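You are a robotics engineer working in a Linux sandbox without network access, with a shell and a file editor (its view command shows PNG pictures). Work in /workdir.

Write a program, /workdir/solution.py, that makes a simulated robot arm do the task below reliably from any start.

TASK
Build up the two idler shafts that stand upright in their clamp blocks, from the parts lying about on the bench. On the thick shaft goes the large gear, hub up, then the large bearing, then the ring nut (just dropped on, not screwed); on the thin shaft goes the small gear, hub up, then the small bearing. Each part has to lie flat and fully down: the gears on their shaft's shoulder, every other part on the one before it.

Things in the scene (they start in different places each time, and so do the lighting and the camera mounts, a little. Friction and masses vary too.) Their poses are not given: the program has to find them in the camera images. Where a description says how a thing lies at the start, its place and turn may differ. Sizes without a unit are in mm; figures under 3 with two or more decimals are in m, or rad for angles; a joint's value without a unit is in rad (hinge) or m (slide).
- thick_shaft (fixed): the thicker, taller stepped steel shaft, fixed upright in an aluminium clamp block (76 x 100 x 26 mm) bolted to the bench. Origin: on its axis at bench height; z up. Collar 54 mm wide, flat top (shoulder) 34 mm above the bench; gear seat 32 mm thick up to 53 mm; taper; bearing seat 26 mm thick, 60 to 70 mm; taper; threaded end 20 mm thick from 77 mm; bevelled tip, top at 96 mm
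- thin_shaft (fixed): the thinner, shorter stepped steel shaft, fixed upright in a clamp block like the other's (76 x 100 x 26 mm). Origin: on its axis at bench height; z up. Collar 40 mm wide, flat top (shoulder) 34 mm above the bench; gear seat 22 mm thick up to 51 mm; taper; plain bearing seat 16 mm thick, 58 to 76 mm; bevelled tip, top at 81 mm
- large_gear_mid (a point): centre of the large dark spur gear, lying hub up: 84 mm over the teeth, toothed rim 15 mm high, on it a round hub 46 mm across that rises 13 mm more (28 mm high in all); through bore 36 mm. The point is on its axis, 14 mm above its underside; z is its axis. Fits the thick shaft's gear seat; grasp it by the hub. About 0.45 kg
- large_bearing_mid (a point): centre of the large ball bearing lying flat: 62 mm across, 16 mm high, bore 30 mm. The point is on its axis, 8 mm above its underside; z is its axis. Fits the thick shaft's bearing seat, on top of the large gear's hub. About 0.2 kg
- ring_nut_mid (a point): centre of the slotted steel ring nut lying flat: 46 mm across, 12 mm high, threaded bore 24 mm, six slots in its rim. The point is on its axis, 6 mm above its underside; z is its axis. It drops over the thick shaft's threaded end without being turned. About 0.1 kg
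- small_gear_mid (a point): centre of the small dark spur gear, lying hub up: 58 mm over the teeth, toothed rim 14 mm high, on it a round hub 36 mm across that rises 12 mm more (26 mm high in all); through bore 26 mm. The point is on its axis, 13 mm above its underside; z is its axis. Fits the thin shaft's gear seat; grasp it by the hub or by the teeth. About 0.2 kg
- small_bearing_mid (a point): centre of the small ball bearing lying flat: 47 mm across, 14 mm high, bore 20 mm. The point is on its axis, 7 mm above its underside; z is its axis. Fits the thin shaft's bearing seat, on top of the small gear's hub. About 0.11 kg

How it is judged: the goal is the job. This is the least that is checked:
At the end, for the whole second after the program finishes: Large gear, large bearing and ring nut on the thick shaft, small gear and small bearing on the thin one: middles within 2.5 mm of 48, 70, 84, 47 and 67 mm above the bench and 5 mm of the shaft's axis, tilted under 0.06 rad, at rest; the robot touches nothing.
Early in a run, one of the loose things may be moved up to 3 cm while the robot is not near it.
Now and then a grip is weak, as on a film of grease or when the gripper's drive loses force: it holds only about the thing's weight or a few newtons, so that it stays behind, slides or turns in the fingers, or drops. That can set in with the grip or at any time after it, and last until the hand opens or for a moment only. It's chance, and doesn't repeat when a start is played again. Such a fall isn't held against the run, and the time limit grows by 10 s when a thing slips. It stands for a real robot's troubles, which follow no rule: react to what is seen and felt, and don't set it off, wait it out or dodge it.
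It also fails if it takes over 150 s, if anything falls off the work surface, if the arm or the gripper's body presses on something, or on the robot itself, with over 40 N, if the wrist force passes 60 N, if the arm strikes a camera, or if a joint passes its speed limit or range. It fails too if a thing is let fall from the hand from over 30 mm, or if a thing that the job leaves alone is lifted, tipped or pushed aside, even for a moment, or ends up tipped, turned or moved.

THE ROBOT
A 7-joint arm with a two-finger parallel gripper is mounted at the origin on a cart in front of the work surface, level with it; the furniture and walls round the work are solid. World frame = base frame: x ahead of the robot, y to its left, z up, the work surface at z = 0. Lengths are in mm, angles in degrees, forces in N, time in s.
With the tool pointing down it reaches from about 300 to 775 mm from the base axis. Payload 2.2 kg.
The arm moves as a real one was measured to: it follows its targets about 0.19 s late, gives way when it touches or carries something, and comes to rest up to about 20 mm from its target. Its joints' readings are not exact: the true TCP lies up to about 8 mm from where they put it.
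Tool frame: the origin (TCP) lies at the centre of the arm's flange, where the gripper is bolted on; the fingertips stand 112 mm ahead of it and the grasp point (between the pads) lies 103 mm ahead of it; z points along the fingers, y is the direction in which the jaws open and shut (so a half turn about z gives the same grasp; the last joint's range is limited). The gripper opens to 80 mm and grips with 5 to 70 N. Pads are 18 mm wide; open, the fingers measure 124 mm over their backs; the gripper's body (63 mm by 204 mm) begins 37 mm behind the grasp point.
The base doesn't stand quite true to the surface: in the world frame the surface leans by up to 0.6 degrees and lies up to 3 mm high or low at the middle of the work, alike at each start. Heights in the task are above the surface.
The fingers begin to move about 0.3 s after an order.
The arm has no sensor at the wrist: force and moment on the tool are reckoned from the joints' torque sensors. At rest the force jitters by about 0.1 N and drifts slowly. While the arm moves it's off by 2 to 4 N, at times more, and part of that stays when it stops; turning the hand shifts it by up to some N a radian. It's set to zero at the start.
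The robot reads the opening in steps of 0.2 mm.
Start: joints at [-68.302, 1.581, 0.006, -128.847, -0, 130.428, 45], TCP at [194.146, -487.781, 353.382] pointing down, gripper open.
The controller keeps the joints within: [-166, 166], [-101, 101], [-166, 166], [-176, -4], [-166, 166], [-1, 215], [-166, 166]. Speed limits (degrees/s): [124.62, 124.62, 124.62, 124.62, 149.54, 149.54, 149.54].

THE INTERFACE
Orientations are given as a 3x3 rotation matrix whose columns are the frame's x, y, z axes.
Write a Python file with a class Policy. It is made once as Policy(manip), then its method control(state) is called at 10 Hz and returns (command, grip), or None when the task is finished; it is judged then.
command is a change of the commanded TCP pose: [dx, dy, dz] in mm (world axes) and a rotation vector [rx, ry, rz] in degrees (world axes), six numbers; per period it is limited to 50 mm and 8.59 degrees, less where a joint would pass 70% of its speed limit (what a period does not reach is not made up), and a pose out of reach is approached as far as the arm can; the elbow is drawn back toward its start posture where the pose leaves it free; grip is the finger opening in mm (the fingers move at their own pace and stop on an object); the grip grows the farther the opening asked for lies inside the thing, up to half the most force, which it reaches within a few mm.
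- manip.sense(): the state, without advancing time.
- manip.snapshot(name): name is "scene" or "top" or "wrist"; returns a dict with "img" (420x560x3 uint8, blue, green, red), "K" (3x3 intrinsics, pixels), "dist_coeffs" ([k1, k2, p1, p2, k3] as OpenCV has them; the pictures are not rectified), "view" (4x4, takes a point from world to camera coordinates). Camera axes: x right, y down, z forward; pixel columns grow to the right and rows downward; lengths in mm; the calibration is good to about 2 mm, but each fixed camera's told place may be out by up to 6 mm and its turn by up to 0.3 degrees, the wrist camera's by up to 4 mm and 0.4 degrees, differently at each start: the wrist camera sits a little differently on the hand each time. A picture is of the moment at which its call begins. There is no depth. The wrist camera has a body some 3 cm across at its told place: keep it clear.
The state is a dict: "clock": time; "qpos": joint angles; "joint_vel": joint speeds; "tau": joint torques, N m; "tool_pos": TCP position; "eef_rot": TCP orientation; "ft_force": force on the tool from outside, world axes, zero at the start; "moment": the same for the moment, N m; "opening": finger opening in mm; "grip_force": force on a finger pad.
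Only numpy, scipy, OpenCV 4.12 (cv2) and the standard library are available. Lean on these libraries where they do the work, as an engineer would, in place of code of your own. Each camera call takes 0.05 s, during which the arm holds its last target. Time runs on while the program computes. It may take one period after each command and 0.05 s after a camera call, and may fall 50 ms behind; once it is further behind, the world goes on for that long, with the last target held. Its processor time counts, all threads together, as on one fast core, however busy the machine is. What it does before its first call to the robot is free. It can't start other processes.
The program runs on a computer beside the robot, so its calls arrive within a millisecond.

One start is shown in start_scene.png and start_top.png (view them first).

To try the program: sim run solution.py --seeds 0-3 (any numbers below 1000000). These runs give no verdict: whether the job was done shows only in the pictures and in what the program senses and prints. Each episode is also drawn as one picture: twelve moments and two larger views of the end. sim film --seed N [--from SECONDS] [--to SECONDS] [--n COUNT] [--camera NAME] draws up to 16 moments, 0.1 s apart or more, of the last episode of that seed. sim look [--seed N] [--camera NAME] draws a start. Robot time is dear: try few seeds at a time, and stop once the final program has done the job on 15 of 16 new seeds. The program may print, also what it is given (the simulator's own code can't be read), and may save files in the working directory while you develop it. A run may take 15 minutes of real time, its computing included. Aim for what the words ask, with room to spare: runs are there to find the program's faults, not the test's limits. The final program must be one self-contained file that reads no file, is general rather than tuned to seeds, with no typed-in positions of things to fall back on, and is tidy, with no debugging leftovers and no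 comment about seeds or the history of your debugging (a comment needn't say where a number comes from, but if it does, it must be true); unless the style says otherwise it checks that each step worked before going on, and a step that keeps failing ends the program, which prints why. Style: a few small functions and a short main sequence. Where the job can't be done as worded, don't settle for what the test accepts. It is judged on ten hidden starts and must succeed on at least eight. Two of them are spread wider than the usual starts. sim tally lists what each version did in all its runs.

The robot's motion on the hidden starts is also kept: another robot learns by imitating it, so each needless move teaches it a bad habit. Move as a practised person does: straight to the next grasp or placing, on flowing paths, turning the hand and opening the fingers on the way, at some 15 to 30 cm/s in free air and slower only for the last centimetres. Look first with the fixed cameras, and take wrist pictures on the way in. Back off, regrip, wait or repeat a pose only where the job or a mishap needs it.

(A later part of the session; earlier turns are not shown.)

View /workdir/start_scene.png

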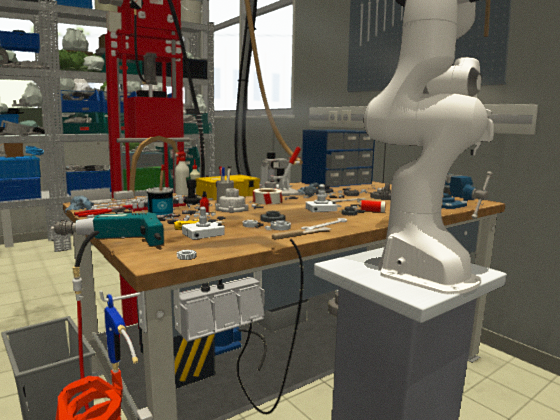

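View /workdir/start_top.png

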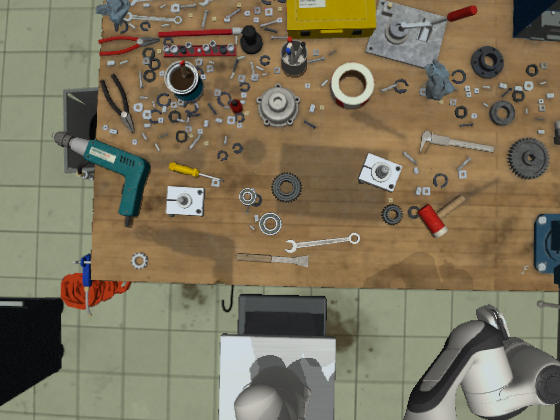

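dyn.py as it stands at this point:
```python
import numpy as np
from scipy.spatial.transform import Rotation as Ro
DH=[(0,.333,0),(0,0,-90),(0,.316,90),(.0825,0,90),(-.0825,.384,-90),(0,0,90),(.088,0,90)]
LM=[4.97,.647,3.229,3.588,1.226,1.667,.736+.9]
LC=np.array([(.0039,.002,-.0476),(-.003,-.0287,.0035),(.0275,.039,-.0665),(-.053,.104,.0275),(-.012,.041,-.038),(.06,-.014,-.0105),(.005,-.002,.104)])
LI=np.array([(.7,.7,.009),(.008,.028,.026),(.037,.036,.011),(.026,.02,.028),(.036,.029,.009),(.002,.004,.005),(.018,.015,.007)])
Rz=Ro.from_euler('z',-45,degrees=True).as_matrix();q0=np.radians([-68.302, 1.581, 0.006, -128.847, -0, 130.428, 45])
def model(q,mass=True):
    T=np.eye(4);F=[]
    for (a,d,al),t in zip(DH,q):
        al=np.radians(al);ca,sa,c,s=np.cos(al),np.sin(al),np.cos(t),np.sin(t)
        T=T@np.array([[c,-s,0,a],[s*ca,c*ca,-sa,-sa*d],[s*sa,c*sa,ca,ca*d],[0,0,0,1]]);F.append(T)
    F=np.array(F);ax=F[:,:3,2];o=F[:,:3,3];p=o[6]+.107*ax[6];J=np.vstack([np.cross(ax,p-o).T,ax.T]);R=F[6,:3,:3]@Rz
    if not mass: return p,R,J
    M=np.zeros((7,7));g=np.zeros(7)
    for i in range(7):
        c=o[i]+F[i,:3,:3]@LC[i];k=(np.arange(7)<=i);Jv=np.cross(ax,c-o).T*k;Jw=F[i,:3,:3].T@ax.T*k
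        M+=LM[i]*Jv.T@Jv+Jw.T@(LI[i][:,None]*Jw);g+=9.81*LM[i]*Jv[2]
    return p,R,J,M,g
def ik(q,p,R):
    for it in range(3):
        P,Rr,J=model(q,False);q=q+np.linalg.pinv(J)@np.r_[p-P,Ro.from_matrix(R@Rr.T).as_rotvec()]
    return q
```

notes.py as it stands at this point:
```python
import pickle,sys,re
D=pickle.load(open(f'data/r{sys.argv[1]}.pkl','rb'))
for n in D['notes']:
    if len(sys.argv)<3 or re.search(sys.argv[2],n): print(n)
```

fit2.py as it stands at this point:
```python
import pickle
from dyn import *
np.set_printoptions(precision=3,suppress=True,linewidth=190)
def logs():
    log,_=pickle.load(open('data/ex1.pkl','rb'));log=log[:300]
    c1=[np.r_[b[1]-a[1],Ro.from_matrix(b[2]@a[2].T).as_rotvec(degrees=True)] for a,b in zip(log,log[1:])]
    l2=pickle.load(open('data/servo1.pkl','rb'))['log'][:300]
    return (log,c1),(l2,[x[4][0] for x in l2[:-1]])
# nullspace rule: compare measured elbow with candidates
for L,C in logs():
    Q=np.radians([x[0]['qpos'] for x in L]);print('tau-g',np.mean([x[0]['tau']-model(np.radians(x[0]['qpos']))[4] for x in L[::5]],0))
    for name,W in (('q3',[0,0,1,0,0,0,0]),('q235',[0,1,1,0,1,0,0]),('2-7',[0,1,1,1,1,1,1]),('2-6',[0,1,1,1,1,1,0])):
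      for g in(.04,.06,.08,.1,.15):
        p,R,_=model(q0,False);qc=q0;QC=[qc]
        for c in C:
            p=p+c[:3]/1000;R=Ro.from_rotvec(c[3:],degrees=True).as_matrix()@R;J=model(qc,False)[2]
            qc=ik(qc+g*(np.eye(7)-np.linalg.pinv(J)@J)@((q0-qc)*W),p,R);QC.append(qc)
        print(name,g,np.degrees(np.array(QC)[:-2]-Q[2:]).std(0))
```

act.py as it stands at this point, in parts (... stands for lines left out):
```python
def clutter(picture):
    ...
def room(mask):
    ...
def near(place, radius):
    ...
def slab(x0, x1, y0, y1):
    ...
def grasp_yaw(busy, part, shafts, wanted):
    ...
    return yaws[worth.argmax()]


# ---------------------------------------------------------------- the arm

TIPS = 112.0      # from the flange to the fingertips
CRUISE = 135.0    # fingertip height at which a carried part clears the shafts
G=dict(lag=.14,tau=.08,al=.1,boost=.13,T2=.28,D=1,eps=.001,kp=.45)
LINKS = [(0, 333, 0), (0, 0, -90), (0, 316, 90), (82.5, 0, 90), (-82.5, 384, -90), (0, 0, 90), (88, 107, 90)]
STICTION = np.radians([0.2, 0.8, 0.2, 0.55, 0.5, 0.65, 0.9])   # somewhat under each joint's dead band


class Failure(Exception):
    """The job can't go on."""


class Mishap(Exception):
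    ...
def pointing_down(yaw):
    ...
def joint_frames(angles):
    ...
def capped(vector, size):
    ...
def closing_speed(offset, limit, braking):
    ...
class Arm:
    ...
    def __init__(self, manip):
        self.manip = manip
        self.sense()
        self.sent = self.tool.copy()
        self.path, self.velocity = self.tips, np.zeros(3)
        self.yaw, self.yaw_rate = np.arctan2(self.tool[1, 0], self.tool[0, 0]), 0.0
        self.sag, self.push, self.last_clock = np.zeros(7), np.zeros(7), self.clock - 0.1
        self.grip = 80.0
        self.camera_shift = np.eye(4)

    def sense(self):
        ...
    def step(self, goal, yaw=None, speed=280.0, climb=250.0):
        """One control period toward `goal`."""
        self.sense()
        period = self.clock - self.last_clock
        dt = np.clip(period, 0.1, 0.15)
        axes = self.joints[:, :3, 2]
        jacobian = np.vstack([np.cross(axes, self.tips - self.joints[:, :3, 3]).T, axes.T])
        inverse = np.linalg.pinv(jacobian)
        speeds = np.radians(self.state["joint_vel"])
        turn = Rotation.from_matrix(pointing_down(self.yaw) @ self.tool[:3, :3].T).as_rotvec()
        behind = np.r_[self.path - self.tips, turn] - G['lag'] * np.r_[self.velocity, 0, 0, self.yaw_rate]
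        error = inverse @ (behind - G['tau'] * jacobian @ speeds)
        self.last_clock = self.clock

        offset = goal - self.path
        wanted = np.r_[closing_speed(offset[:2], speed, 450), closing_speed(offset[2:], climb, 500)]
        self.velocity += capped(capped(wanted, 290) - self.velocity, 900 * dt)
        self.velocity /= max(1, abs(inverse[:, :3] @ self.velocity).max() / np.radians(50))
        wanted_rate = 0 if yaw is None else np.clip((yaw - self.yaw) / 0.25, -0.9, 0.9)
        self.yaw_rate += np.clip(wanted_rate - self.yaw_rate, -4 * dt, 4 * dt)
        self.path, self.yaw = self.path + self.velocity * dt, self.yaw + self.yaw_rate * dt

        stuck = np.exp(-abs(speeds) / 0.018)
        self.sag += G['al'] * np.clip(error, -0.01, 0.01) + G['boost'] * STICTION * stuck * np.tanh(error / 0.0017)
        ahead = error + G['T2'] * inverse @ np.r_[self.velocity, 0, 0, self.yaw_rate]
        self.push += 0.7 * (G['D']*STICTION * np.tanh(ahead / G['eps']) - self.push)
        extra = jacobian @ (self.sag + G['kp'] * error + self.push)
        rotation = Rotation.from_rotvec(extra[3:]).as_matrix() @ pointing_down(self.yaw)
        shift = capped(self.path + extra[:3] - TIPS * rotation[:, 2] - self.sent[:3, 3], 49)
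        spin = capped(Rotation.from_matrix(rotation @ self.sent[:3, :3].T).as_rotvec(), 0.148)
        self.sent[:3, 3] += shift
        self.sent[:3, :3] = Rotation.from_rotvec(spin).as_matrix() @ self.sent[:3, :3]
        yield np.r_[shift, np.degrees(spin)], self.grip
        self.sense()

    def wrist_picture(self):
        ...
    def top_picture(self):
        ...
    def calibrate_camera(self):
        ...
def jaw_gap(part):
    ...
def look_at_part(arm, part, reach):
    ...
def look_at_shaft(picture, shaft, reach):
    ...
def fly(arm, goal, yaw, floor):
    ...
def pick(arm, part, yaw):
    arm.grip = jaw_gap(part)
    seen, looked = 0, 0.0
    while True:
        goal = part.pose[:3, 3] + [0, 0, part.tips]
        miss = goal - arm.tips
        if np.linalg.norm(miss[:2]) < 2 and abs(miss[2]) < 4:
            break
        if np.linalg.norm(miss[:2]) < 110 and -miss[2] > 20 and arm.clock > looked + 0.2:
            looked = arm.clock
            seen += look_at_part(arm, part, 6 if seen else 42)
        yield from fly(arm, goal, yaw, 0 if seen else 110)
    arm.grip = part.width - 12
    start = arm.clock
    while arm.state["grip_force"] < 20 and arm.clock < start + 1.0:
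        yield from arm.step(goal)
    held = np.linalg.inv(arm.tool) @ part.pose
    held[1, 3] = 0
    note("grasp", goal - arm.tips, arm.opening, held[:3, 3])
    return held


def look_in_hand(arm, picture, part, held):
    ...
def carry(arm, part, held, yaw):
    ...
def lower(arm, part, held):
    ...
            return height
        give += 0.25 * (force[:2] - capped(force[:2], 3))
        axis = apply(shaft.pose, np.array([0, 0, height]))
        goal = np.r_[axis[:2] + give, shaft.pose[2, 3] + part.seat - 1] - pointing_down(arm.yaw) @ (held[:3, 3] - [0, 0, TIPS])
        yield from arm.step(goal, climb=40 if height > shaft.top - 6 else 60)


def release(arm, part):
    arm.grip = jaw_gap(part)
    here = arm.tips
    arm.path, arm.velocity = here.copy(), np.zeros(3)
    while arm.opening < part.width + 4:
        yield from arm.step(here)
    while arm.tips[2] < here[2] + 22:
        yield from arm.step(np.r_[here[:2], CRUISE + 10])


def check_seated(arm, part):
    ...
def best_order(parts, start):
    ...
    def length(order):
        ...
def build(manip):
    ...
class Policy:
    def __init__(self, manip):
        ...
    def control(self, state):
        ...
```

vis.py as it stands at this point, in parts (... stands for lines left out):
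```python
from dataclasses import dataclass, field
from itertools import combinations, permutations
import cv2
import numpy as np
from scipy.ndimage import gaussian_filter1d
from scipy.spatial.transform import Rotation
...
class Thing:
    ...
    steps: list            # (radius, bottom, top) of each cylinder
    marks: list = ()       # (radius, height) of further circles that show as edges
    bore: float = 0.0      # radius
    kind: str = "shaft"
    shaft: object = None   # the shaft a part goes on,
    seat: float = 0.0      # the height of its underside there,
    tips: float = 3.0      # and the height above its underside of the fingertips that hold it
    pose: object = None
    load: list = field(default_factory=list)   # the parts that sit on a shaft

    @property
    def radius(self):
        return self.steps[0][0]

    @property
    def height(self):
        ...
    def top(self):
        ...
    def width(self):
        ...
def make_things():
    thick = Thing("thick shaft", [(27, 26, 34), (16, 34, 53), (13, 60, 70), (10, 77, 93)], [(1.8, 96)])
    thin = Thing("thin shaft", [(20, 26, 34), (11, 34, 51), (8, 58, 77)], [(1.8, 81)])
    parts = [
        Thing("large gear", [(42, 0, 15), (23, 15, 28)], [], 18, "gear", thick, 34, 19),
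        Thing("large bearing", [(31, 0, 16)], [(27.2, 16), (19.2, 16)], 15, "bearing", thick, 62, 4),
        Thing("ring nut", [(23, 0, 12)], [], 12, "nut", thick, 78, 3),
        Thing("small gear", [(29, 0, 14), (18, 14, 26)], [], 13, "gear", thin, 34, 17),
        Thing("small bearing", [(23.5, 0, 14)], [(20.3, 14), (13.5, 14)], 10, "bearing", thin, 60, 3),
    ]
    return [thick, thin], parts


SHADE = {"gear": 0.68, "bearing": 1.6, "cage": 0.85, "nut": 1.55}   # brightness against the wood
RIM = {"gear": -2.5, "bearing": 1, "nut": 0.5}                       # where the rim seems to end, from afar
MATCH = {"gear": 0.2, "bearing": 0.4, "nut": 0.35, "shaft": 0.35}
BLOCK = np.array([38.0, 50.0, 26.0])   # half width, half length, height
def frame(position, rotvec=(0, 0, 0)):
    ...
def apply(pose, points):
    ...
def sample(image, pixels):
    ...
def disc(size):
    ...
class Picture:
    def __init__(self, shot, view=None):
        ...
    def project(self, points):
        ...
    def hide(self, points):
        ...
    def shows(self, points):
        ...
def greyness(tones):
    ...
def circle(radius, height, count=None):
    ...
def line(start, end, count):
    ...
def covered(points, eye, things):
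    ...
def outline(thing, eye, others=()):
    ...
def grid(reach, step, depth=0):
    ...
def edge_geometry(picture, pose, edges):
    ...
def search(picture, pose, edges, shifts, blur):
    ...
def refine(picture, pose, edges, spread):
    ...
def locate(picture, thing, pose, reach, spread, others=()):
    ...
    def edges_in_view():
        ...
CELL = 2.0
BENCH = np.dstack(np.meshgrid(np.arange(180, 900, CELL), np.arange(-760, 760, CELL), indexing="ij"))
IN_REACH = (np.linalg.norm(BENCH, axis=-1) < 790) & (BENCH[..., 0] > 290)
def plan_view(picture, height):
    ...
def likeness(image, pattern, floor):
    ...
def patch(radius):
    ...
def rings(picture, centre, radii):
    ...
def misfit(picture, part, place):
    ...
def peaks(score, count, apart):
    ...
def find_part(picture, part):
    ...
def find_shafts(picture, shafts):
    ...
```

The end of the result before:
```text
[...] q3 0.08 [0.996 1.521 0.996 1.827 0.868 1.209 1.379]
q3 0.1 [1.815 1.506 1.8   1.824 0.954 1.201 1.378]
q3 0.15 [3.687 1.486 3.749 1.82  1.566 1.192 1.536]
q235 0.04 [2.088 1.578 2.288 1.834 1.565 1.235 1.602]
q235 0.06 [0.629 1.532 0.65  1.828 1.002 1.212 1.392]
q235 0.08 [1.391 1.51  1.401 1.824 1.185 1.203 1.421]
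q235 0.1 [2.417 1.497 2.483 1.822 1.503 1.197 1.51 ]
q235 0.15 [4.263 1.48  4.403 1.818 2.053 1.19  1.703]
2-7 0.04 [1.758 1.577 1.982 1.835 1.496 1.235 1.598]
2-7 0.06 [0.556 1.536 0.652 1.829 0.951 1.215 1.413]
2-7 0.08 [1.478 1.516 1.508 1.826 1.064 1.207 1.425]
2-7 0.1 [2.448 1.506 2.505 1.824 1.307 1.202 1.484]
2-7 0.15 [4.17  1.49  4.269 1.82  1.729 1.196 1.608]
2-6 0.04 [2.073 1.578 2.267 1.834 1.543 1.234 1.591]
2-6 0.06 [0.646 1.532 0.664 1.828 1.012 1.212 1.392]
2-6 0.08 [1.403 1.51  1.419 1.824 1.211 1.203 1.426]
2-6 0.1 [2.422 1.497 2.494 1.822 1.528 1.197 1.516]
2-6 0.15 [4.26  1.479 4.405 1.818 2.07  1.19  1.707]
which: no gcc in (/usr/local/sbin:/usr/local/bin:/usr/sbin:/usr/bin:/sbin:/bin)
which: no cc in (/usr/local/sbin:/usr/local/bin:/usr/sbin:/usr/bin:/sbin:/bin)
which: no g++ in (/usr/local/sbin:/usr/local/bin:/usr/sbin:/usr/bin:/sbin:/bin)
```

```bash
cd /workdir; cat > fit3.py <<'E'
import os;os.environ['OPENBLAS_NUM_THREADS']='1'
import pickle
from dyn import *
from scipy.optimize import least_squares
np.set_printoptions(precision=3,suppress=True,linewidth=190)
log,_=pickle.load(open('data/ex1.pkl','rb'));log=log[:300]
c1=[np.r_[b[1]-a[1],Ro.from_matrix(b[2]@a[2].T).as_rotvec(degrees=True)] for a,b in zip(log,log[1:])]
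l2=pickle.load(open('data/servo1.pkl','rb'))['log'][:300]
segs=[];h=.01;LEN=250
for L,C in((log,c1),(l2,[x[4][0] for x in l2[:-1]])):
    t=np.array([x[0]['clock'] for x in L]);Q=np.radians([x[0]['qpos'] for x in L]);V=np.radians([x[0]['joint_vel'] for x in L])
    p,R,_=model(q0,False);qc=q0;QC=[qc]
    for c in C:
        p=p+c[:3]/1000;R=Ro.from_rotvec(c[3:],degrees=True).as_matrix()@R;J=model(qc,False)[2]
        qc=ik(qc+.055*(np.eye(7)-np.linalg.pinv(J)@J)@((q0-qc)*[0,1,1,1,1,1,0]),p,R);QC.append(qc)
    QC=np.array(QC);mods=[model(q) for q in Q]
    for i0 in range(3,len(t)-26,22):
        ts=t[i0]+h*np.arange(LEN);idx=np.clip(np.searchsorted(t,ts[::10]+.05)-1,0,None)
        k=np.where((t>t[i0])&(t<ts[-1]))[0][:18]
        segs.append(dict(t=t,QC=QC,ts=ts,q=Q[i0],v=V[i0],J=np.array([mods[i][2] for i in idx]),M=np.array([mods[i][3] for i in idx]),g=np.array([mods[i][4] for i in idx]),k=np.round((t[k]-t[i0])/h).astype(int),Q=Q[k],V=V[k]))
S={k:np.array([s[k] for s in segs]) for k in('q','v','J','M','g','k','Q','V')}
def unpack(x): return dict(Kq=x[:7]**2,Dq=x[7:14]**2,F=x[14:21]**2,c=x[21:28],Kx=np.repeat(x[28:30]**2,3),Dx=np.repeat(x[30:32]**2,3),arm=np.repeat(x[32:34]**2,[4,3]),d=x[34],gm=x[35],Fl=x[36])
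def res(x,ramp=.1):
    P=unpack(x);U=[]
    for s in segs:
        tk=np.c_[s['t'][1:]-.1,s['t'][1:]-.1+ramp].ravel();tk=tk+np.arange(len(tk))*1e-7
        U.append([np.interp(s['ts']+h/2-P['d'],tk,np.c_[s['QC'][:-1,j],s['QC'][1:,j]].ravel()) for j in range(7)])
    U=np.array(U);J=S['J'];Jt=J.swapaxes(-1,-2)
    K=Jt*P['Kx']@J+np.diag(P['Kq']);D=Jt*P['Dx']@J+np.diag(P['Dq']);M=S['M']+np.diag(P['arm'])
    q=S['q'].copy();v=S['v'].copy();out=[];I=np.eye(7);w=v.copy()
    for n in range(LEN):
        i=n//10;out.append(np.c_[q,v]);F=P['F']+P['Fl']*abs(S['g'][:,i])
        rhs=(M[:,i]@v[...,None])[...,0]+h*((K[:,i]@(U[:,:,n]-q)[...,None])[...,0]+P['c']+P['gm']*S['g'][:,i]);A=M[:,i]+h*D[:,i]
        for it in range(3): v=np.linalg.solve(A+I*(h*F/np.sqrt(v*v+1e-7))[:,None],rhs[...,None])[...,0] if it else np.linalg.solve(A+I*(h*F/np.sqrt(v*v+1e-5))[:,None],rhs[...,None])[...,0]
        q=q+h*v
    out=np.array(out).swapaxes(0,1);o=np.take_along_axis(out,S['k'][...,None],1)
    return np.degrees(np.concatenate([o[...,:7]-S['Q'],.1*(o[...,7:]-S['V'])],-1))*([1,1.5,1,1.5,.6,1,.5]*2)
if __name__=='__main__':
  import multiprocessing
  x0=np.r_[np.sqrt([40,30,50,25,35,25,10]),np.sqrt([4,6,5,5,3,2,1]),np.sqrt([1,1.5,1,1.5,.7,.5,.4]),np.zeros(7),np.sqrt([400,15,37,2,.2,.1]),.03,0,0]
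  def f(x): return res(x).ravel()
  print(res(x0).std((0,1)))
  with multiprocessing.Pool(4) as pool:
    def jac(x):
        r=pool.map(f,[x]+[x+e*1e-3 for e in np.eye(len(x))]);return (np.array(r[1:])-r[0]).T/1e-3
    r=least_squares(f,x0,jac,loss='soft_l1',f_scale=.15,max_nfev=30,x_scale=np.maximum(abs(x0),.1))
  print(unpack(r.x));print(res(r.x).std((0,1)));pickle.dump(unpack(r.x),open('data/dyn.pkl','wb'))
E
time python3 fit3.py
```

```text
[0.864 1.01  0.836 1.171 0.281 0.663 0.414 0.128 0.254 0.113 0.258 0.047 0.167 0.106]
{'Kq': array([41.427, 18.199, 59.607, 19.46 , 21.286, 21.261, 10.07 ]), 'Dq': array([1.681, 4.573, 2.041, 4.483, 3.415, 2.14 , 1.106]), 'F': array([0.77 , 0.554, 0.496, 0.561, 0.509, 0.599, 0.585]), 'c': array([ 0.384,  0.597, -0.735, -0.091,  0.003,  0.113, -0.03 ]), 'Kx': array([418.145, 418.145, 418.145,  13.713,  13.713,  13.713]), 'Dx': array([48.717, 48.717, 48.717,  1.873,  1.873,  1.873]), 'arm': array([0.   , 0.   , 0.   , 0.   , 0.032, 0.032, 0.032]), 'd': np.float64(0.06418428790812392), 'gm': np.float64(-0.03025599003843959), 'Fl': np.float64(0.014114680329679902)}
[0.633 0.11  0.657 0.088 0.22  0.06  0.109 0.106 0.055 0.11  0.043 0.039 0.034 0.026]

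real	0m13.566s
user	0m40.801s
sys	0m0.546s
```

```bash
cd /workdir; python3 - <<'E'
s=open('act.py').read()
a=s.index("        behind = np.r_");b=s.index("        offset = goal - self.path")
s=s[:a]+'''        twist = np.r_[self.velocity, 0, 0, self.yaw_rate]
        error = np.r_[self.path - self.tips, turn] - G['lag'] * twist - G['tau'] * jacobian @ speeds
        self.last_clock = self.clock

'''+s[b:]
a=s.index("        stuck = np.exp");b=s.index("        rotation = Rotation.from_rotvec(extra")
s=s[:a]+'''        ahead = np.r_[self.velocity, 0, 0, self.yaw_rate]
        drift = speeds - inverse @ jacobian @ speeds
        sense = np.tanh((inverse @ (error + G['T2'] * ahead) + G['Tn'] * drift) / G['eps'])
        self.push += G['lp'] * (G['D'] * FRICTION * sense - self.push)
        flange = np.vstack([np.cross(axes, self.tool[:3, 3] - self.joints[:, :3, 3]).T / 1000, axes.T])
        give = jacobian @ np.linalg.inv(np.diag(JOINT_STIFFNESS) + flange.T * TOOL_STIFFNESS @ flange)
        stuck = np.exp(-abs(speeds) / G['vs'])
        self.sag += G['al'] * np.clip(error, -G['clip'] * SCALE, G['clip'] * SCALE) + give @ (G['boost'] * FRICTION * stuck * np.tanh(inverse @ error / G['eb']))
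        extra = self.sag + G['kp'] * error + give @ (self.push + self.load * flange[2]) + G['ka'] * (ahead - twist) / dt + G['kv'] * ahead - G['kd'] * jacobian @ speeds
'''+s[b:]
s=s.replace("self.sag, self.push, self.last_clock = np.zeros(7),","self.load = 0.0\n        self.sag, self.push, self.last_clock = np.zeros(6),")
a=s.index("STICTION =");b=s.index("\n",a)
s=s[:a]+'''FRICTION = np.array([0.9, 0.9, 0.55, 0.8, 0.5, 0.6, 0.6])   # N m
JOINT_STIFFNESS = np.array([41, 18, 60, 20, 21, 21, 10])     # N m/rad
TOOL_STIFFNESS = np.repeat([420, 14], 3)                     # N/m, N m/rad
SCALE = np.repeat([1, 0.003], 3)'''+s[b:]
s=s.replace("G=dict(lag=.14,tau=.08,al=.1,boost=.13,T2=.28,D=1,eps=.001,kp=.45)","G=dict(lag=.14,tau=.08,al=.1,boost=.1,T2=.28,D=.6,eps=.002,kp=.1,Tn=.1,lp=.7,vs=.02,clip=5,eb=.002,ka=0,kv=0,kd=0)")
open('act.py','w').write(s)
E
cat > plant.py <<'E'
import os;os.environ['OPENBLAS_NUM_THREADS']='1'
import pickle,sys
from dyn import *
P=pickle.load(open('data/dyn.pkl','rb'))
class Plant:
    def __init__(s,q=q0,fs=1,dd=0):
        s.q=q.copy();s.v=np.zeros(7);s.qc=q.copy();s.p,s.R,_=model(q,False);s.t=0;s.hist=[q.copy()]*12;s.load=0;s.fs=fs;s.d=6+dd;s.mod=model(q)
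    def sense(s):
        p,R,J=s.mod[:3];return dict(clock=s.t,qpos=np.degrees(s.q),joint_vel=np.degrees(s.v),tool_pos=p*1000,eef_rot=R,opening=80,ft_force=np.zeros(3),grip_force=0)
    def run(s,qn,n):
        _,_,J,M,g=s.mod;K=J.T*P['Kx']@J+np.diag(P['Kq']);h=.01;M=M+np.diag(P['arm']);A=M+h*(J.T*P['Dx']@J+np.diag(P['Dq']));F=s.fs*h*(P['F']+P['Fl']*abs(g));c=P['c']+P['gm']*g-s.load*J[2];v=s.v
        for i in range(n):
            s.hist=s.hist[1:]+[s.qc+(qn-s.qc)*(i+.5)/n];rhs=M@v+h*(K@(s.hist[-1-s.d]-s.q)+c)
            for e in(1e-5,1e-7,1e-7): v=np.linalg.solve(A+np.diag(F/np.sqrt(v*v+e)),rhs)
            s.q=s.q+h*v
        s.v=v;s.qc=qn;s.t+=n*h;s.mod=model(s.q)
    def snap(s): s.run(s.qc,5)
    def cmd(s,c):
        s.p=s.p+c[:3]/1000;s.R=Ro.from_rotvec(c[3:],degrees=True).as_matrix()@s.R;P_,R_,J=model(s.qc,False);Ji=np.linalg.pinv(J)
        q=s.qc+.055*(np.eye(7)-Ji@J)@((q0-s.qc)*[0,1,1,1,1,1,0])+Ji@np.r_[s.p-P_,Ro.from_matrix(s.R@R_.T).as_rotvec()]
        P_,R_,J=model(q,False);s.run(q+np.linalg.pinv(J)@np.r_[s.p-P_,Ro.from_matrix(s.R@R_.T).as_rotvec()],10)
E
cat > tune2.py <<'E'
from plant import *
exec(open('vis.py').read()+open('act.py').read())
np.set_printoptions(precision=1,suppress=True,linewidth=200)
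stops=[([430,-200,15],-.5,0),([660,270,105],-.2,2),([400,330,3],.4,0),([680,-200,100],.4,4.4),([560,20,3],0,0),([560,-300,85],0,1),([360,60,3],-.3,0),([600,120,100],-.3,1)]
def trial(show=False):
    rng=np.random.default_rng(0);m=Plant();arm=Arm(m);cost=0
    for k,(goal,yaw,w) in enumerate(stops):
        goal=np.array(goal,float);m.load=w*rng.uniform(.85,1.15);arm.load=w;m.fs=rng.uniform(.8,1.2);m.d=rng.integers(5,8);off=rng.normal(0,2,3);E=[];U=[];n=0;t0=m.t;late=rng.normal(0,1,3)*[1,1,0]
        while len(E)<15 and n<90:
            d=np.linalg.norm(goal-arm.path);n+=1
            if 30<d<140 and n%2: m.snap()
            g=goal+(off*np.clip((d-30)/60,0,1))+late*(len(E)>6)
            c,_=next(fly(arm,g,yaw,0));m.cmd(c);arm.sense()
            if E or np.linalg.norm(g-arm.path)<12: E.append(arm.tips-g);U.append(c[:3])
        E=np.array(E);U=np.array(U)
        if len(E)<15: return 1e3
        cost+=np.mean(np.linalg.norm(E[1:,:2],axis=1)**1.5)+.5*np.mean(abs(E[4:,2])**1.5)+.3*max(0,-E[:,2].min()-1)**2+.15*np.mean(np.linalg.norm(U[5:],axis=1))+.5*np.mean(np.linalg.norm(np.diff(E[6:],axis=0),axis=1))
        if show: print('t %.1f'%(m.t-t0));print(E.T)
    return cost/len(stops)
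B=dict(lag=(0,.3),tau=(0,.3),al=(0,.5),boost=(0,.5),T2=(0,.6),D=(0,1.2),eps=(.0005,.008),kp=(-.4,1),Tn=(0,.5),lp=(.2,1),vs=(.003,.06),clip=(1,15),eb=(.0005,.006),ka=(-.01,.04),kv=(-.1,.25),kd=(-.1,.2))
lo,hi=np.array(list(B.values())).T
def f(z):
    G.update(zip(B,lo+(hi-lo)*np.clip(z,0,1)));return trial()+10*np.sum((z-np.clip(z,0,1))**2)
if __name__=='__main__':
    import multiprocessing,time
    t=time.time();print(trial(),time.time()-t)
    mu=(np.array([G[k] for k in B])-lo)/(hi-lo);C=np.eye(len(mu))*float(sys.argv[2])**2;rng=np.random.default_rng(1)
    with multiprocessing.Pool(4) as pool:
        for it in range(int(sys.argv[1])):
            Z=rng.multivariate_normal(mu,C,40);c=np.array(pool.map(f,Z));o=np.argsort(c)[:10];w=np.log(10.5)-np.log(np.arange(1,11));w/=w.sum()
            d=Z[o]-mu;C=.8*C+.2*(d.T*w)@d;mu=mu+w@d
            if it%5==0: print(it,c[o[0]],np.median(c),flush=True)
    print(f(mu));print({k:round(float(v),4) for k,v in G.items()});trial(True)
E
time python3 tune2.py 45 .13
```

```text
10.16459816916208 0.7942590713500977
0 4.401855702330325 13.646867557670786
5 3.8124234779334167 5.194757231899612
10 3.159473784316364 4.377902897039251
15 3.131460372393294 3.678680648716436
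20 2.8518035066777863 3.4631483925372217
25 2.584604559802376 2.97476476506894
30 2.3403152953346082 2.6553242904891317
35 2.0894764236486596 2.394974569369718
40 2.1114202468279317 2.255593252902583
2.03256281297843
{'lag': 0.0041, 'tau': 0.0961, 'al': 0.0844, 'boost': 0.0547, 'T2': 0.1218, 'D': 0.9572, 'eps': 0.0029, 'kp': 0.5741, 'Tn': 0.2903, 'lp': 0.4406, 'vs': 0.0057, 'clip': 1.0, 'eb': 0.0016, 'ka': 0.0117, 'kv': 0.0308, 'kd': -0.0018}
t 3.6
[[-2.1 -0.9 -0.1  0.   0.  -0.2 -0.3 -1.7 -1.6 -1.5 -1.2 -1.  -0.8 -0.9 -1.2]
 [ 0.1 -0.2 -0.7  0.9  1.2  0.6  0.4 -0.6 -0.6 -0.4  0.2  0.9  1.3  0.9  0. ]
 [16.1  6.4  1.2 -0.8 -1.  -1.  -1.  -1.  -1.  -1.  -1.  -1.1 -1.2 -1.1 -1.2]]
t 4.3
[[-1.1 -2.1 -1.1 -0.2 -0.5 -0.8 -0.6  1.   1.2  1.2  1.2  1.1  1.1  1.2  1.3]
 [-0.6 -0.4 -0.4 -1.  -0.2  0.4 -0.1  0.3  0.5  0.5  0.6  1.   1.   0.6  0.5]
 [16.8  9.8  3.7  1.1  0.8  0.7  0.2 -0.2 -0.3 -0.6 -1.  -1.2 -1.4 -1.6 -1.8]]
t 3.2
[[-2.8 -1.  -0.8 -1.3 -0.9  0.6  0.9 -0.1 -0.8 -0.8 -0.6 -0.3 -0.2 -0.2 -0.1]
 [-2.6 -3.2 -0.2  1.2  0.8 -1.  -1.1 -1.1 -0.6 -0.6 -0.5 -0.2  0.1  0.  -0.1]
 [21.7  9.3  3.   1.3  1.3  1.   0.8  0.4  0.1 -0.1  0.   0.2  0.2  0.1  0. ]]
t 4.7
[[-3.1 -2.8 -1.6 -1.1 -0.7 -0.6 -0.6 -0.3 -0.3 -0.3 -0.2 -0.1 -0.  -0.1 -0.2]
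 [ 1.6  0.3 -0.7 -0.6  0.7  1.   0.4  0.3  0.2  0.   0.1  0.4  0.5 -0.  -0.5]
 [17.   7.3  2.4  1.2  1.1  0.8  0.6  0.3  0.1 -0.  -0.1 -0.1 -0.2 -0.3 -0.3]]
t 3.1
[[-2.  -2.5 -1.5 -0.  -0.1 -0.2 -0.2  0.9  0.9  0.8  0.7  0.8  0.6  0.4  0.3]
 [ 0.1 -0.  -0.7 -0.8 -0.  -0.1 -0.1 -1.6 -1.3 -0.7 -0.4 -0.4 -0.3 -0.3 -0.2]
 [33.4 17.3  7.4  3.   1.4  1.2  1.1  0.8  0.9  0.7  0.6  0.6  0.4  0.3  0.2]]
t 3.8
[[-1.3 -0.6 -0.3  0.1  0.5  0.6  0.2 -1.7 -0.8 -0.5 -0.6 -0.5 -0.4 -0.2 -0. ]
 [ 2.8  0.7 -0.6 -0.5 -0.9 -1.  -0.6 -1.2 -0.3  0.3  0.3  0.3  0.4  0.9  1.2]
 [14.8  5.   1.7  1.5  1.7  1.6  0.9  0.5  1.   0.8  0.5  0.6  0.6  0.3  0. ]]
t 3.8
[[-3.6 -3.3 -1.5 -0.8 -1.  -0.9 -0.6 -1.  -1.  -1.1 -1.  -0.7 -0.5 -0.4 -0.4]
 [-1.2 -0.  -1.2 -0.4 -0.3 -0.2 -0.2  1.1  1.1  1.1  1.   0.9  0.8  0.6  0.6]
 [28.1 14.3  5.9  1.6  0.7  0.7  0.8  0.8  0.7  0.4  0.1  0.1  0.1  0.1  0.1]]
t 3.4
[[-3.6 -1.8 -0.1  0.6  0.8  0.8  0.7  1.   0.9  0.8  0.7  0.6  0.6  0.5  0.5]
 [-0.9 -0.3  0.7  0.8 -0.2 -0.1  0.2 -1.4 -1.  -0.4 -0.2  0.   0.2  0.3  0. ]
 [25.7 14.   3.9 -0.4 -0.6 -0.6 -0.6 -0.6 -0.5 -0.5 -0.5 -0.5 -0.5 -0.5 -0.5]]

real	6m5.001s
user	22m29.467s
sys	0m0.227s
```

```bash
cd /workdir; python3 - <<'E'
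import re
s=open('act.py').read()
s=s.replace(" - G['lag'] * twist","").replace(" - G['kd'] * jacobian @ speeds","").replace("        stuck = np.exp(-abs(speeds) / G['vs'])\n","").replace(" + give @ (G['boost'] * FRICTION * stuck * np.tanh(inverse @ error / G['eb']))","")
s=re.sub(r"G=dict.*","G=dict(tau=.096,al=.15,T2=.12,D=.95,eps=.0029,kp=.57,Tn=.29,lp=.44,clip=1.2,ka=.0117,kv=.03)",s)
open('act.py','w').write(s)
s=open('tune2.py').read()
s=re.sub(r"B=dict.*","B=dict(tau=(0,.2),al=(0,.5),T2=(0,.4),D=(.5,1.3),eps=(.0005,.006),kp=(0,1.2),Tn=(0,.6),lp=(.2,1),clip=(.2,4),ka=(0,.03),kv=(-.05,.15))",s)
open('tune2.py','w').write(s)
E
time python3 tune2.py 30 .1
```

```text
2.4510932510013874 0.8153729438781738
0 2.245883849687422 2.9256790692874706
5 2.1222643979105396 2.5126260776515412
10 2.132909678384863 2.335643641576795
15 2.0444495431616616 2.1940533430445965
20 2.000842492051551 2.141762602287481
25 2.002436299937792 2.0954656285263056
1.984848867070758
{'tau': 0.0974, 'al': 0.0869, 'T2': 0.0456, 'D': 0.8478, 'eps': 0.0014, 'kp': 0.5025, 'Tn': 0.3317, 'lp': 0.4693, 'clip': 0.8018, 'ka': 0.0113, 'kv': 0.0276}
t 3.6
[[-2.5 -1.3 -0.3 -0.1 -0.1 -0.3 -0.8 -2.3 -1.7 -1.1 -0.5 -0.5 -0.6 -0.6 -0.6]
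 [-0.8 -0.7  0.1  1.2  1.1  0.8 -0.1 -1.4 -0.3  0.9  1.5  1.1  0.6  0.4  0.2]
 [16.7  6.4  1.4  0.  -0.  -0.1 -0.5 -1.  -1.  -1.1 -1.1 -1.  -1.  -1.  -1. ]]
t 4.3
[[-0.7 -1.8 -1.1 -0.5 -0.6 -0.6 -0.4  0.9  0.9  0.9  1.   1.   1.   1.1  1.1]
 [-0.4 -0.7 -1.2 -1.  -0.3 -0.3 -0.8 -0.1  0.3  0.3  0.2  0.2  0.2  0.2  0.3]
 [15.8  9.3  3.8  1.1  0.4  0.1 -0.3 -0.6 -0.8 -1.1 -1.4 -1.6 -1.8 -2.  -2.2]]
t 3.2
[[-0.9 -0.2 -0.   0.   0.4  1.5  1.4  0.8  0.6  0.6  0.6  0.5  0.3  0.  -0. ]
 [-2.3 -2.5  0.1  0.8  0.4 -0.7 -0.3 -0.9 -0.6 -0.6 -0.6 -0.5 -0.2  0.1  0.1]
 [22.8  8.9  1.6 -0.1 -0.1 -0.3 -0.3 -0.3 -0.3 -0.3 -0.3 -0.3 -0.3 -0.3 -0.3]]
t 4.7
[[-3.2 -2.8 -1.4 -0.7 -0.7 -0.7 -0.6 -0.3 -0.2 -0.2 -0.2 -0.2 -0.2 -0.1 -0. ]
 [ 1.9  0.9 -0.   0.7  0.5  0.4  0.4  0.8  0.9  0.7  0.2 -0.1  0.1  0.2  0.2]
 [17.1  7.7  2.6  1.1  1.   1.   0.8  0.2 -0.2 -0.3 -0.3 -0.3 -0.4 -0.4 -0.4]]
t 3.1
[[-1.  -1.6 -0.8  0.6  0.7  0.7  0.7  1.8  1.7  1.4  1.1  1.   1.   0.8  0.6]
 [-1.2 -1.2  0.   0.3 -0.2 -0.3 -0.3 -1.7 -1.1 -0.2 -0.  -0.  -0.1 -0.1 -0.1]
 [34.9 18.   7.5  2.7  1.5  1.4  1.3  1.   1.   0.8  0.6  0.5  0.4  0.3  0.2]]
t 3.8
[[-1.2 -0.6 -0.6 -0.   0.2  0.3  0.3 -1.2 -0.7 -0.7 -0.7 -0.7 -0.5 -0.3 -0.1]
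 [ 2.3  0.2 -0.5 -0.2 -0.6 -0.7 -0.4 -0.9 -0.3 -0.1 -0.2 -0.2 -0.1  0.4  0.7]
 [15.5  5.5  1.9  1.8  1.9  1.8  1.2  0.4  0.7  0.5  0.5  0.5  0.5  0.3  0. ]]
t 3.8
[[-3.3 -3.1 -1.5 -0.7 -0.8 -0.7 -0.4 -0.9 -0.8 -0.8 -0.7 -0.5 -0.4 -0.3 -0.3]
 [-2.  -1.2 -1.8 -0.9 -0.8 -0.7 -0.8  0.7  0.8  0.8  0.8  0.7  0.6  0.5  0.4]
 [29.2 15.2  6.5  2.   1.   1.   1.1  1.1  0.9  0.7  0.4  0.2  0.1  0.1  0.1]]
t 3.4
[[-4.4 -3.2 -0.8  0.4  0.4  0.4  0.6  1.1  1.1  1.   0.8  0.8  0.8  0.7  0.7]
 [-0.9 -0.1  0.9  0.7 -0.1  0.1  0.2 -1.2 -0.6 -0.2  0.1  0.1  0.1  0.  -0.1]
 [26.6 15.2  5.5  0.7  0.1  0.1  0.2  0.3  0.4  0.2  0.2  0.1  0.1  0.1  0. ]]

real	3m51.809s
user	14m15.671s
sys	0m0.183s
```

```bash
cd /workdir; sed -i "s/^G=dict.*/G=dict(tau=.097,al=.13,T2=.07,D=.87,eps=.0018,kp=.5,Tn=.32,lp=.46,clip=1.0,ka=.0113,kv=.028)/" act.py
python3 - <<'E'
s=open('vis.py').read()
s=s.replace("[(42, 0, 15)","[(41.55, 0, 15)").replace("[(29, 0, 14)","[(28.55, 0, 14)")
s=s.replace("    pose: object = None\n    load","    weight: float = 0.0\n    pose: object = None\n    load")
s=s.replace("34, 19)","34, 19, 4.4)").replace("62, 4)","62, 4, 2.0)").replace("78, 3)","78, 3, 1.0)").replace("34, 17)","34, 17, 2.0)").replace("60, 3)","60, 3, 1.1)")
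open('vis.py','w').write(s)
s=open('act.py').read()
s=s.replace("    held[1, 3] = 0\n","    held[1, 3] = 0\n    arm.load = part.weight\n").replace("def release(arm, part):\n","def release(arm, part):\n    arm.load = 0\n")
open('act.py','w').write(s)
E
sed -i 's/_LIMIT=100/_LIMIT=70/' devtail.py
cat vis.py act.py devtail.py > dev.py; sim run dev.py --seeds 0; python3 notes.py 535341
```

```text
seed 0: ran (46.94 s, 0.94 s of it while the program computed)
  peaks (forces smoothed over 0.04 s; joint_speed as a share of its limit): {'wrist_N': 8.46, 'joint_speed': 0.56}
  printed:
    id 535341
seed 0 drawn, picture: /workdir/pics/film_20_0.png
1 run
0.57 go small gear [432.  -4.   0.] -70.53
2.52 part small gear [425.5  -6.9  -0.5] 0.60
2.77 part small gear [427.   -7.5  -0.7] 0.55
3.02 part small gear [428.4  -7.   -1.7] 0.53
3.27 part small gear [428.   -6.2  -3. ] 0.41
4.28 grasp [0.4 0.1 1.1] 34.28 [  0.    0.  127.9]
5.33 held [  0.3   0.3 128. ] 0.32
5.33 shaft thin shaft [ 567.8 -133.8   -0.7] [ 567.8 -133.7   89.3] 0.83
5.58 held [  0.3   0.4 127.9] 0.30
5.58 shaft thin shaft [ 566.6 -135.5   -1.1] [ 566.7 -135.3   88.9] 0.75
5.83 held [  0.2   0.4 128.1] 0.26
5.83 shaft thin shaft [ 565.6 -136.9   -0.7] [ 565.6 -136.6   89.3] 0.63
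6.33 lower 49.96 [0. 0. 0.] [-0.1  0.3] [0. 0.]
6.42 lower 51.04 [-0.  -0.1  1.5] [ 0.4 -1.1] [0. 0.]
6.53 lower 50.71 [-0.3 -0.   1.2] [ 0.6 -0.6] [0. 0.]
6.62 lower 48.84 [-0.8  0.3  1.9] [0.9 0.2] [0. 0.]
6.72 lower 44.75 [-0.1  0.9  1.7] [1.3 0.6] [0. 0.]
6.83 lower 38.90 [-0.9  0.8  1.2] [1.  0.5] [0. 0.]
6.92 lower 32.82 [-1.2  1.2  1.5] [-0.2  0.4] [0. 0.]
7.03 lower 27.18 [-1.4 -0.1  0.8] [-1.1  0.1] [0. 0.]
7.12 lower 21.59 [-1.8  0.6  1.9] [-0.9  0.5] [0. 0.]
7.22 lower 16.32 [-1.   1.   1.6] [0.1 1.1] [0. 0.]
7.33 lower 10.80 [-0.5  0.1  1.3] [0.8 1. ] [0. 0.]
7.42 lower 4.67 [-0.5 -0.3  0.6] [0.5 0.2] [0. 0.]
7.53 lower -0.24 [-5.4  1.6 20.4] [-0.2 -0.2] [0. 0.]
8.38 shaft thin shaft [ 565.  -135.7   -1.2] [ 565.  -135.5   88.8] 0.74
8.38 seated [-0.  -1.2 -0.5] 0.36
8.43 go large gear [532.  78.   0.] -71.66
9.07 part large gear [525.4  70.9  -1.5] 0.57
9.32 part large gear [526.9  71.8  -1.5] 0.54
9.57 part large gear [528.3  72.9  -1.9] 0.51
9.82 part large gear [528.7  74.5  -1.7] 0.44
10.93 grasp [0.5 0.1 0.9] 44.72 [  0.    0.  130.1]
11.97 held [  0.3   0.2 130.2] 0.34
12.22 held [  0.3   0.2 130.3] 0.27
12.22 shaft thick shaft [656.2 266.8  -1.6] [656.2 266.8  88.4] 0.60
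12.47 held [  0.1   0.2 130.4] 0.34
12.47 shaft thick shaft [658.3 264.6  -1.4] [658.3 264.6  88.6] 0.69
12.97 lower 69.95 [0. 0. 0.] [0.4 2.3] [0. 0.]
13.07 lower 66.83 [-0.1  0.5  0.3] [1.6 1.1] [0. 0.]
13.18 lower 66.16 [-0.5  1.   1.2] [ 1.2 -0.8] [0. 0.]
13.28 lower 63.97 [-0.8  0.1  0.9] [ 0.4 -1. ] [0. 0.]
13.38 lower 59.38 [-1.5  0.4  1.1] [-0.1  0.1] [0. 0.]
13.47 lower 53.36 [-2.5  0.8  0.7] [-0.2  0.9] [0. 0.]
13.57 lower 47.69 [-2.   0.7  0.6] [-0.1  0.7] [0. 0.]
13.68 lower 42.51 [-1.8  0.5  0.6] [0.1 0.4] [0. 0.]
13.78 lower 37.10 [-1.   0.7  0.4] [0.3 0.4] [0. 0.]
13.88 lower 31.53 [-1.5  1.6  1.2] [0.6 0.8] [0. 0.]
13.97 lower 25.62 [-2.7  1.3  1.6] [0.6 0.9] [0. 0.]
14.07 lower 19.51 [-1.7  1.9  1. ] [0.3 0.7] [0. 0.]
14.18 lower 13.37 [-1.7  1.6  1.3] [ 0.1 -0. ] [0. 0.]
14.28 lower 7.04 [-1.9  1.3  0.9] [ 0.2 -0. ] [0. 0.]
14.38 lower 1.30 [-1.6  1.5  0.5] [0.5 0.1] [0. 0.]
14.47 lower 1.05 [-1.5  0.6  1. ] [ 0.  -0.5] [0. 0.]
14.57 lower 0.99 [-1.9  0.8  1.1] [-0.1 -0.3] [0. 0.]
14.68 lower 0.78 [-1.7  0.8  2.6] [ 0.  -0.3] [0. 0.]
15.53 shaft thick shaft [658.2 265.   -1. ] [658.4 265.   89. ] 0.55
15.53 seated [-0.3  0.8 -0.2] 0.37
15.57 go small bearing [570. 292.   0.] -62.87
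15.62 part small bearing [569.4 284.4  -1.5] 0.85
15.78 part small bearing [568.9 284.3  -2.3] 0.92
16.02 part small bearing [569.  285.7  -2.4] 0.96
16.27 part small bearing [569.6 287.1  -1.8] 0.96
16.52 part small bearing [569.  289.5  -1.6] 0.91
17.62 grasp [0.2 0.5 1. ] 47.22 [ -0.4   0.  114. ]
18.68 held [ -1.5   0.3 114.1] 0.59
19.32 held [ -1.5   0.3 114.2] 0.63
19.57 held [ -1.8   0.3 114.4] 0.56
19.57 shaft thin shaft [ 568.2 -137.1   -0.8] [ 568.1 -136.9   89.2] 0.85
19.82 held [ -1.9   0.3 114.5] 0.56
19.82 shaft thin shaft [ 566.5 -136.3   -0.4] [ 566.4 -135.9   89.6] 0.72
20.07 held [ -2.    0.3 114.6] 0.62
20.07 shaft thin shaft [ 565.1 -136.6   -0.7] [ 564.9 -136.1   89.3] 0.78
20.48 lower 32.18 [0. 0. 0.] [ 0.3 -0.5] [0. 0.]
20.57 lower 28.24 [-0.3  0.3  0.3] [1.2 0.9] [0. 0.]
20.68 lower 27.88 [-0.   0.3  1. ] [1.2 0.6] [0. 0.]
20.77 lower 26.08 [-0.5  0.7  1.8] [ 0.2 -0.4] [0. 0.]
20.88 lower 21.59 [-1.   0.   1.8] [-1.1 -1. ] [0. 0.]
20.98 lower 15.52 [-1.6  4.4  7.4] [-1.4 -0.3] [0. 0.]
21.07 lower 11.36 [-1.3  1.   1.5] [0.7 1.8] [-0.1  0.4]
21.18 lower 6.38 [-2.1  1.1  1.7] [0.4 2.4] [-0.1  0.4]
21.27 lower 2.20 [-0.7  2.6  2.2] [-0.6  1.1] [-0.1  0.4]
21.38 lower 0.21 [-2.2  2.3  2.6] [-0.   0.2] [-0.1  0.4]
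22.23 shaft thin shaft [ 564.8 -135.7   -0.9] [ 564.7 -135.2   89.1] 0.77
22.23 seated [-1.1 -1.4  0.4] 0.68
22.23 go large bearing [ 484. -222.    0.] -9.64
22.57 part large bearing [ 489.6 -215.8    0.7] 0.96
22.82 part large bearing [ 488.  -214.     0.1] 0.96
23.07 part large bearing [ 488.5 -213.1   -0.2] 0.94
23.32 part large bearing [ 489.  -212.7   -0.4] 0.85
24.23 grasp [-0.2 -1.2 -0.2] 60.84 [ -0.    0.  116.2]
25.27 held [  0.6  -0.1 116.2] 0.69
25.93 held [  0.7  -0.1 116.2] 0.75
26.38 held [  0.7  -0.1 116.2] 0.74
26.38 shaft thick shaft [653.  264.1  -0.7] [653.2 264.1  89.3] 0.67
26.62 held [  0.6  -0.  116.2] 0.71
26.62 shaft thick shaft [655.2 263.6  -2.4] [655.4 263.8  87.6] 0.63
26.88 held [  0.7  -0.  116.2] 0.76
26.88 shaft thick shaft [656.4 263.   -1.9] [656.6 263.2  88.1] 0.53
27.48 lower 39.89 [0. 0. 0.] [-0.4 -0.3] [0. 0.]
27.57 lower 41.68 [0.6 0.8 1. ] [-0.4 -2.9] [0. 0.]
27.68 lower 40.21 [0.1 0.7 0.6] [-0.2 -2.6] [0. 0.]
27.77 lower 35.63 [-0.4 -0.3  0.1] [-1.  -1.2] [0. 0.]
27.88 lower 29.92 [-0.5  0.1  0.4] [-1.9 -0.2] [0. 0.]
27.98 lower 24.65 [-1.4 -0.3  0.2] [-1.7 -0.3] [0. 0.]
28.07 lower 20.68 [-0.8  0.1  0.8] [-0.6 -1.2] [0. 0.]
28.18 lower 16.90 [-0.9  0.4  0.6] [ 0.2 -2.1] [0. 0.]
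28.27 lower 11.46 [-0.9  0.1  0.7] [ 0.4 -2.1] [0. 0.]
28.38 lower 4.82 [0.5 0.2 0.6] [ 0.3 -1.1] [0. 0.]
28.48 lower 1.81 [1.  0.1 1.5] [-0.3 -0.8] [0. 0.]
28.57 lower 1.85 [ 1.1 -0.2  1.2] [-0.5 -0.8] [0. 0.]
28.68 lower 1.69 [1.  0.1 1.9] [-0.4 -0.8] [0. 0.]
28.77 lower 1.60 [0.7 0.3 3.2] [-0.3 -0.8] [0. 0.]
28.88 lower 1.52 [-0.1  0.   4.6] [-0.3 -0.8] [0. 0.]
28.98 lower 1.53 [-0.2  0.1  5.2] [-0.4 -0.9] [0. 0.]
29.07 lower 1.51 [ 0.  -0.2  5.5] [-0.5 -0.9] [0. 0.]
29.18 lower 1.49 [-0.2 -0.3  5.9] [-0.4 -1. ] [0. 0.]
29.27 lower 1.51 [-0.2 -0.3  5.9] [-0.5 -1. ] [0. 0.]
29.38 lower 1.47 [-0.4 -0.1  6.1] [-0.5 -1. ] [0. 0.]
29.48 lower 1.47 [-0.3 -0.2  6.4] [-0.5 -1. ] [0. 0.]
29.57 lower 1.46 [-0.6 -0.2  6.6] [-0.5 -1. ] [0. 0.]
29.68 lower 1.49 [-0.5 -0.2  6.6] [-0.5 -1. ] [0. 0.]
29.77 lower 1.47 [-0.5 -0.   6.8] [-0.5 -1. ] [0. 0.]
29.88 lower 1.47 [-0.5  0.3  7. ] [-0.6 -1. ] [0. 0.]
29.98 lower 1.46 [-0.5  0.3  7.1] [-0.5 -1.1] [0. 0.]
30.07 lower 1.45 [-0.4  0.1  7.3] [-0.5 -1.1] [0. 0.]
30.18 lower 1.45 [-0.6  0.1  7.6] [-0.6 -1.1] [0. 0.]
30.27 lower 1.43 [-0.5  0.1  7.9] [-0.6 -1.1] [0. 0.]
30.38 lower 1.46 [-0.4  0.2  7.8] [-0.6 -1.1] [0. 0.]
30.48 lower 1.45 [-0.6  0.1  7.8] [-0.6 -1.1] [0. 0.]
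30.57 lower 1.44 [-0.6  0.1  7.9] [-0.6 -1.1] [0. 0.]
30.68 lower 1.44 [-0.5  0.2  8. ] [-0.6 -1.1] [0. 0.]
30.77 lower 1.43 [-0.3  0.4  8.1] [-0.6 -1.1] [0. 0.]
30.88 lower 1.42 [-0.4  0.2  8.2] [-0.6 -1.1] [0. 0.]
30.98 lower 1.44 [-0.7  0.1  8.3] [-0.6 -1.1] [0. 0.]
31.07 lower 1.43 [-0.6  0.3  8.4] [-0.6 -1.1] [0. 0.]
31.18 lower 1.43 [-0.5  0.6  8.4] [-0.6 -1.1] [0. 0.]
31.27 lower 1.44 [-0.4  0.5  8.3] [-0.6 -1.1] [0. 0.]
31.38 lower 1.42 [-0.3  0.5  8.4] [-0.6 -1.1] [0. 0.]
31.48 lower 1.42 [-0.3  0.6  8.6] [-0.6 -1.1] [0. 0.]
31.57 lower 1.41 [-0.6  0.3  8.7] [-0.6 -1.1] [0. 0.]
31.68 lower 1.44 [-0.6  0.6  8.7] [-0.6 -1.1] [0. 0.]
31.77 lower 1.43 [-0.5  0.5  9. ] [-0.6 -1.1] [0. 0.]
31.88 lower 1.42 [-0.3  0.6  9. ] [-0.6 -1.1] [0. 0.]
31.98 lower 1.41 [-0.3  0.5  8.9] [-0.6 -1.1] [0. 0.]
32.08 lower 1.42 [-0.3  0.7  9.2] [-0.6 -1.1] [0. 0.]
32.92 shaft thick shaft [656.2 263.9  -2.8] [656.4 264.3  87.2] 0.57
32.92 seated [-1.   0.9  2. ] 0.80
32.92 go ring nut [624. -44.   0.] 5.97
33.98 part ring nut [621.4 -52.5   1.1] 0.59
34.23 part ring nut [619.9 -51.6   1. ] 0.63
34.48 part ring nut [619.6 -50.4   0.6] 0.64
34.73 part ring nut [619.8 -49.4   0.3] 0.50
36.73 grasp [1.2 0.4 0.7] 45.85 [  1.2   0.  114.3]
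37.77 held [  1.5   0.2 114.4] 0.39
38.23 held [  1.5   0.2 114.6] 0.42
38.23 shaft thick shaft [652.6 263.   -0.9] [652.9 263.6  89.1] 0.63
38.48 held [  1.3   0.3 114.7] 0.39
38.48 shaft thick shaft [654.9 262.8  -2.3] [655.2 263.4  87.7] 0.69
38.73 held [  1.2   0.3 114.8] 0.37
38.73 shaft thick shaft [655.8 262.5  -1.8] [656.  263.3  88.2] 0.60
39.38 held [  1.3   0.3 114.8] 0.39
39.38 shaft thick shaft [656.7 262.8  -1.5] [656.9 263.5  88.5] 0.92
40.02 held [  3.   -0.4 114.9] 0.35
40.02 shaft thick shaft [656.7 262.8  -1.4] [656.9 263.5  88.6] 0.92
40.23 lower 23.72 [0. 0. 0.] [-0.8 -0.6] [0. 0.]
40.33 lower 23.74 [ 0.3 -0.2  0.2] [-0.8 -0.6] [0. 0.]
40.42 lower 22.37 [-0.2  0.2  1. ] [-0.4  0.1] [0. 0.]
40.52 lower 18.36 [-0.1 -0.1  0.9] [0.4 1.2] [0. 0.]
40.62 lower 13.40 [0.7 0.3 0.8] [0.7 1.4] [0. 0.]
40.73 lower 8.32 [-0.1 -0.1  1.1] [0.6 0.7] [0. 0.]
40.83 lower 3.63 [-0.1  0.1  0.1] [0.7 0.4] [0. 0.]
40.92 lower 0.93 [-1.5 -0.1  2.7] [0.5 0.6] [0. 0.]
41.02 lower 1.68 [-0.8 -0.   1.2] [-0.6  0.3] [0. 0.]
41.12 lower 0.82 [-1.4 -1.2  6.6] [-0.4  0.5] [0. 0.]
41.23 lower 0.88 [-0.5 -0.5  2.9] [-0.6  0.2] [0. 0.]
41.33 lower 0.92 [-0.3 -0.8  2.9] [-0.6  0.1] [0. 0.]
41.42 lower 0.93 [-0.2 -0.6  2.9] [-0.6  0. ] [0. 0.]
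41.52 lower 0.90 [-0.5 -0.7  3. ] [-0.6  0. ] [0. 0.]
41.62 lower 0.90 [-0.5 -0.6  2.9] [-0.6  0. ] [0. 0.]
41.73 lower 0.90 [-0.8 -0.8  2.9] [-0.6 -0. ] [0. 0.]
41.83 lower 0.89 [-0.4 -0.6  3.1] [-0.6 -0.1] [0. 0.]
41.92 lower 0.90 [-0.2 -0.8  3.2] [-0.6 -0.1] [0. 0.]
42.02 lower 0.90 [-0.2 -0.8  3.1] [-0.6 -0.2] [0. 0.]
42.12 lower 0.89 [-0.1 -0.7  3.2] [-0.6 -0.2] [0. 0.]
42.23 lower 0.90 [-0.1 -0.6  3. ] [-0.6 -0.2] [0. 0.]
42.33 lower 0.85 [-0.1 -0.7  3.3] [-0.6 -0.2] [0. 0.]
42.42 lower 0.87 [-0.4 -0.7  3.4] [-0.6 -0.2] [0. 0.]
42.52 lower 0.88 [-0.3 -0.8  3.4] [-0.6 -0.2] [0. 0.]
42.62 lower 0.87 [-0.4 -1.1  3.6] [-0.6 -0.2] [0. 0.]
42.73 lower 0.87 [-0.4 -0.7  3.8] [-0.6 -0.2] [0. 0.]
42.83 lower 0.84 [-0.  -0.8  3.9] [-0.6 -0.2] [0. 0.]
42.92 lower 0.87 [-0.4 -1.1  3.9] [-0.6 -0.2] [0. 0.]
43.02 lower 0.83 [-0.1 -1.3  3.8] [-0.6 -0.2] [0. 0.]
43.12 lower 0.84 [ 0. -1.  4.] [-0.5 -0.2] [0. 0.]
43.23 lower 0.84 [-0.1 -1.1  4.4] [-0.5 -0.3] [0. 0.]
43.33 lower 0.82 [-0.2 -1.1  4.2] [-0.5 -0.3] [0. 0.]
43.42 lower 0.83 [-0.3 -0.9  4.4] [-0.5 -0.3] [0. 0.]
43.52 lower 0.83 [-0.6 -0.8  4.6] [-0.5 -0.3] [0. 0.]
43.62 lower 0.81 [-0.5 -0.7  4.6] [-0.5 -0.3] [0. 0.]
43.73 lower 0.80 [-0.3 -0.8  4.6] [-0.5 -0.3] [0. 0.]
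43.83 lower 0.80 [-0.1 -1.1  4.7] [-0.5 -0.3] [0. 0.]
44.67 shaft thick shaft [656.4 262.8  -2.7] [656.6 263.6  87.3] 0.56
44.67 seated [-0.5  0.9  1.6] 0.42
```

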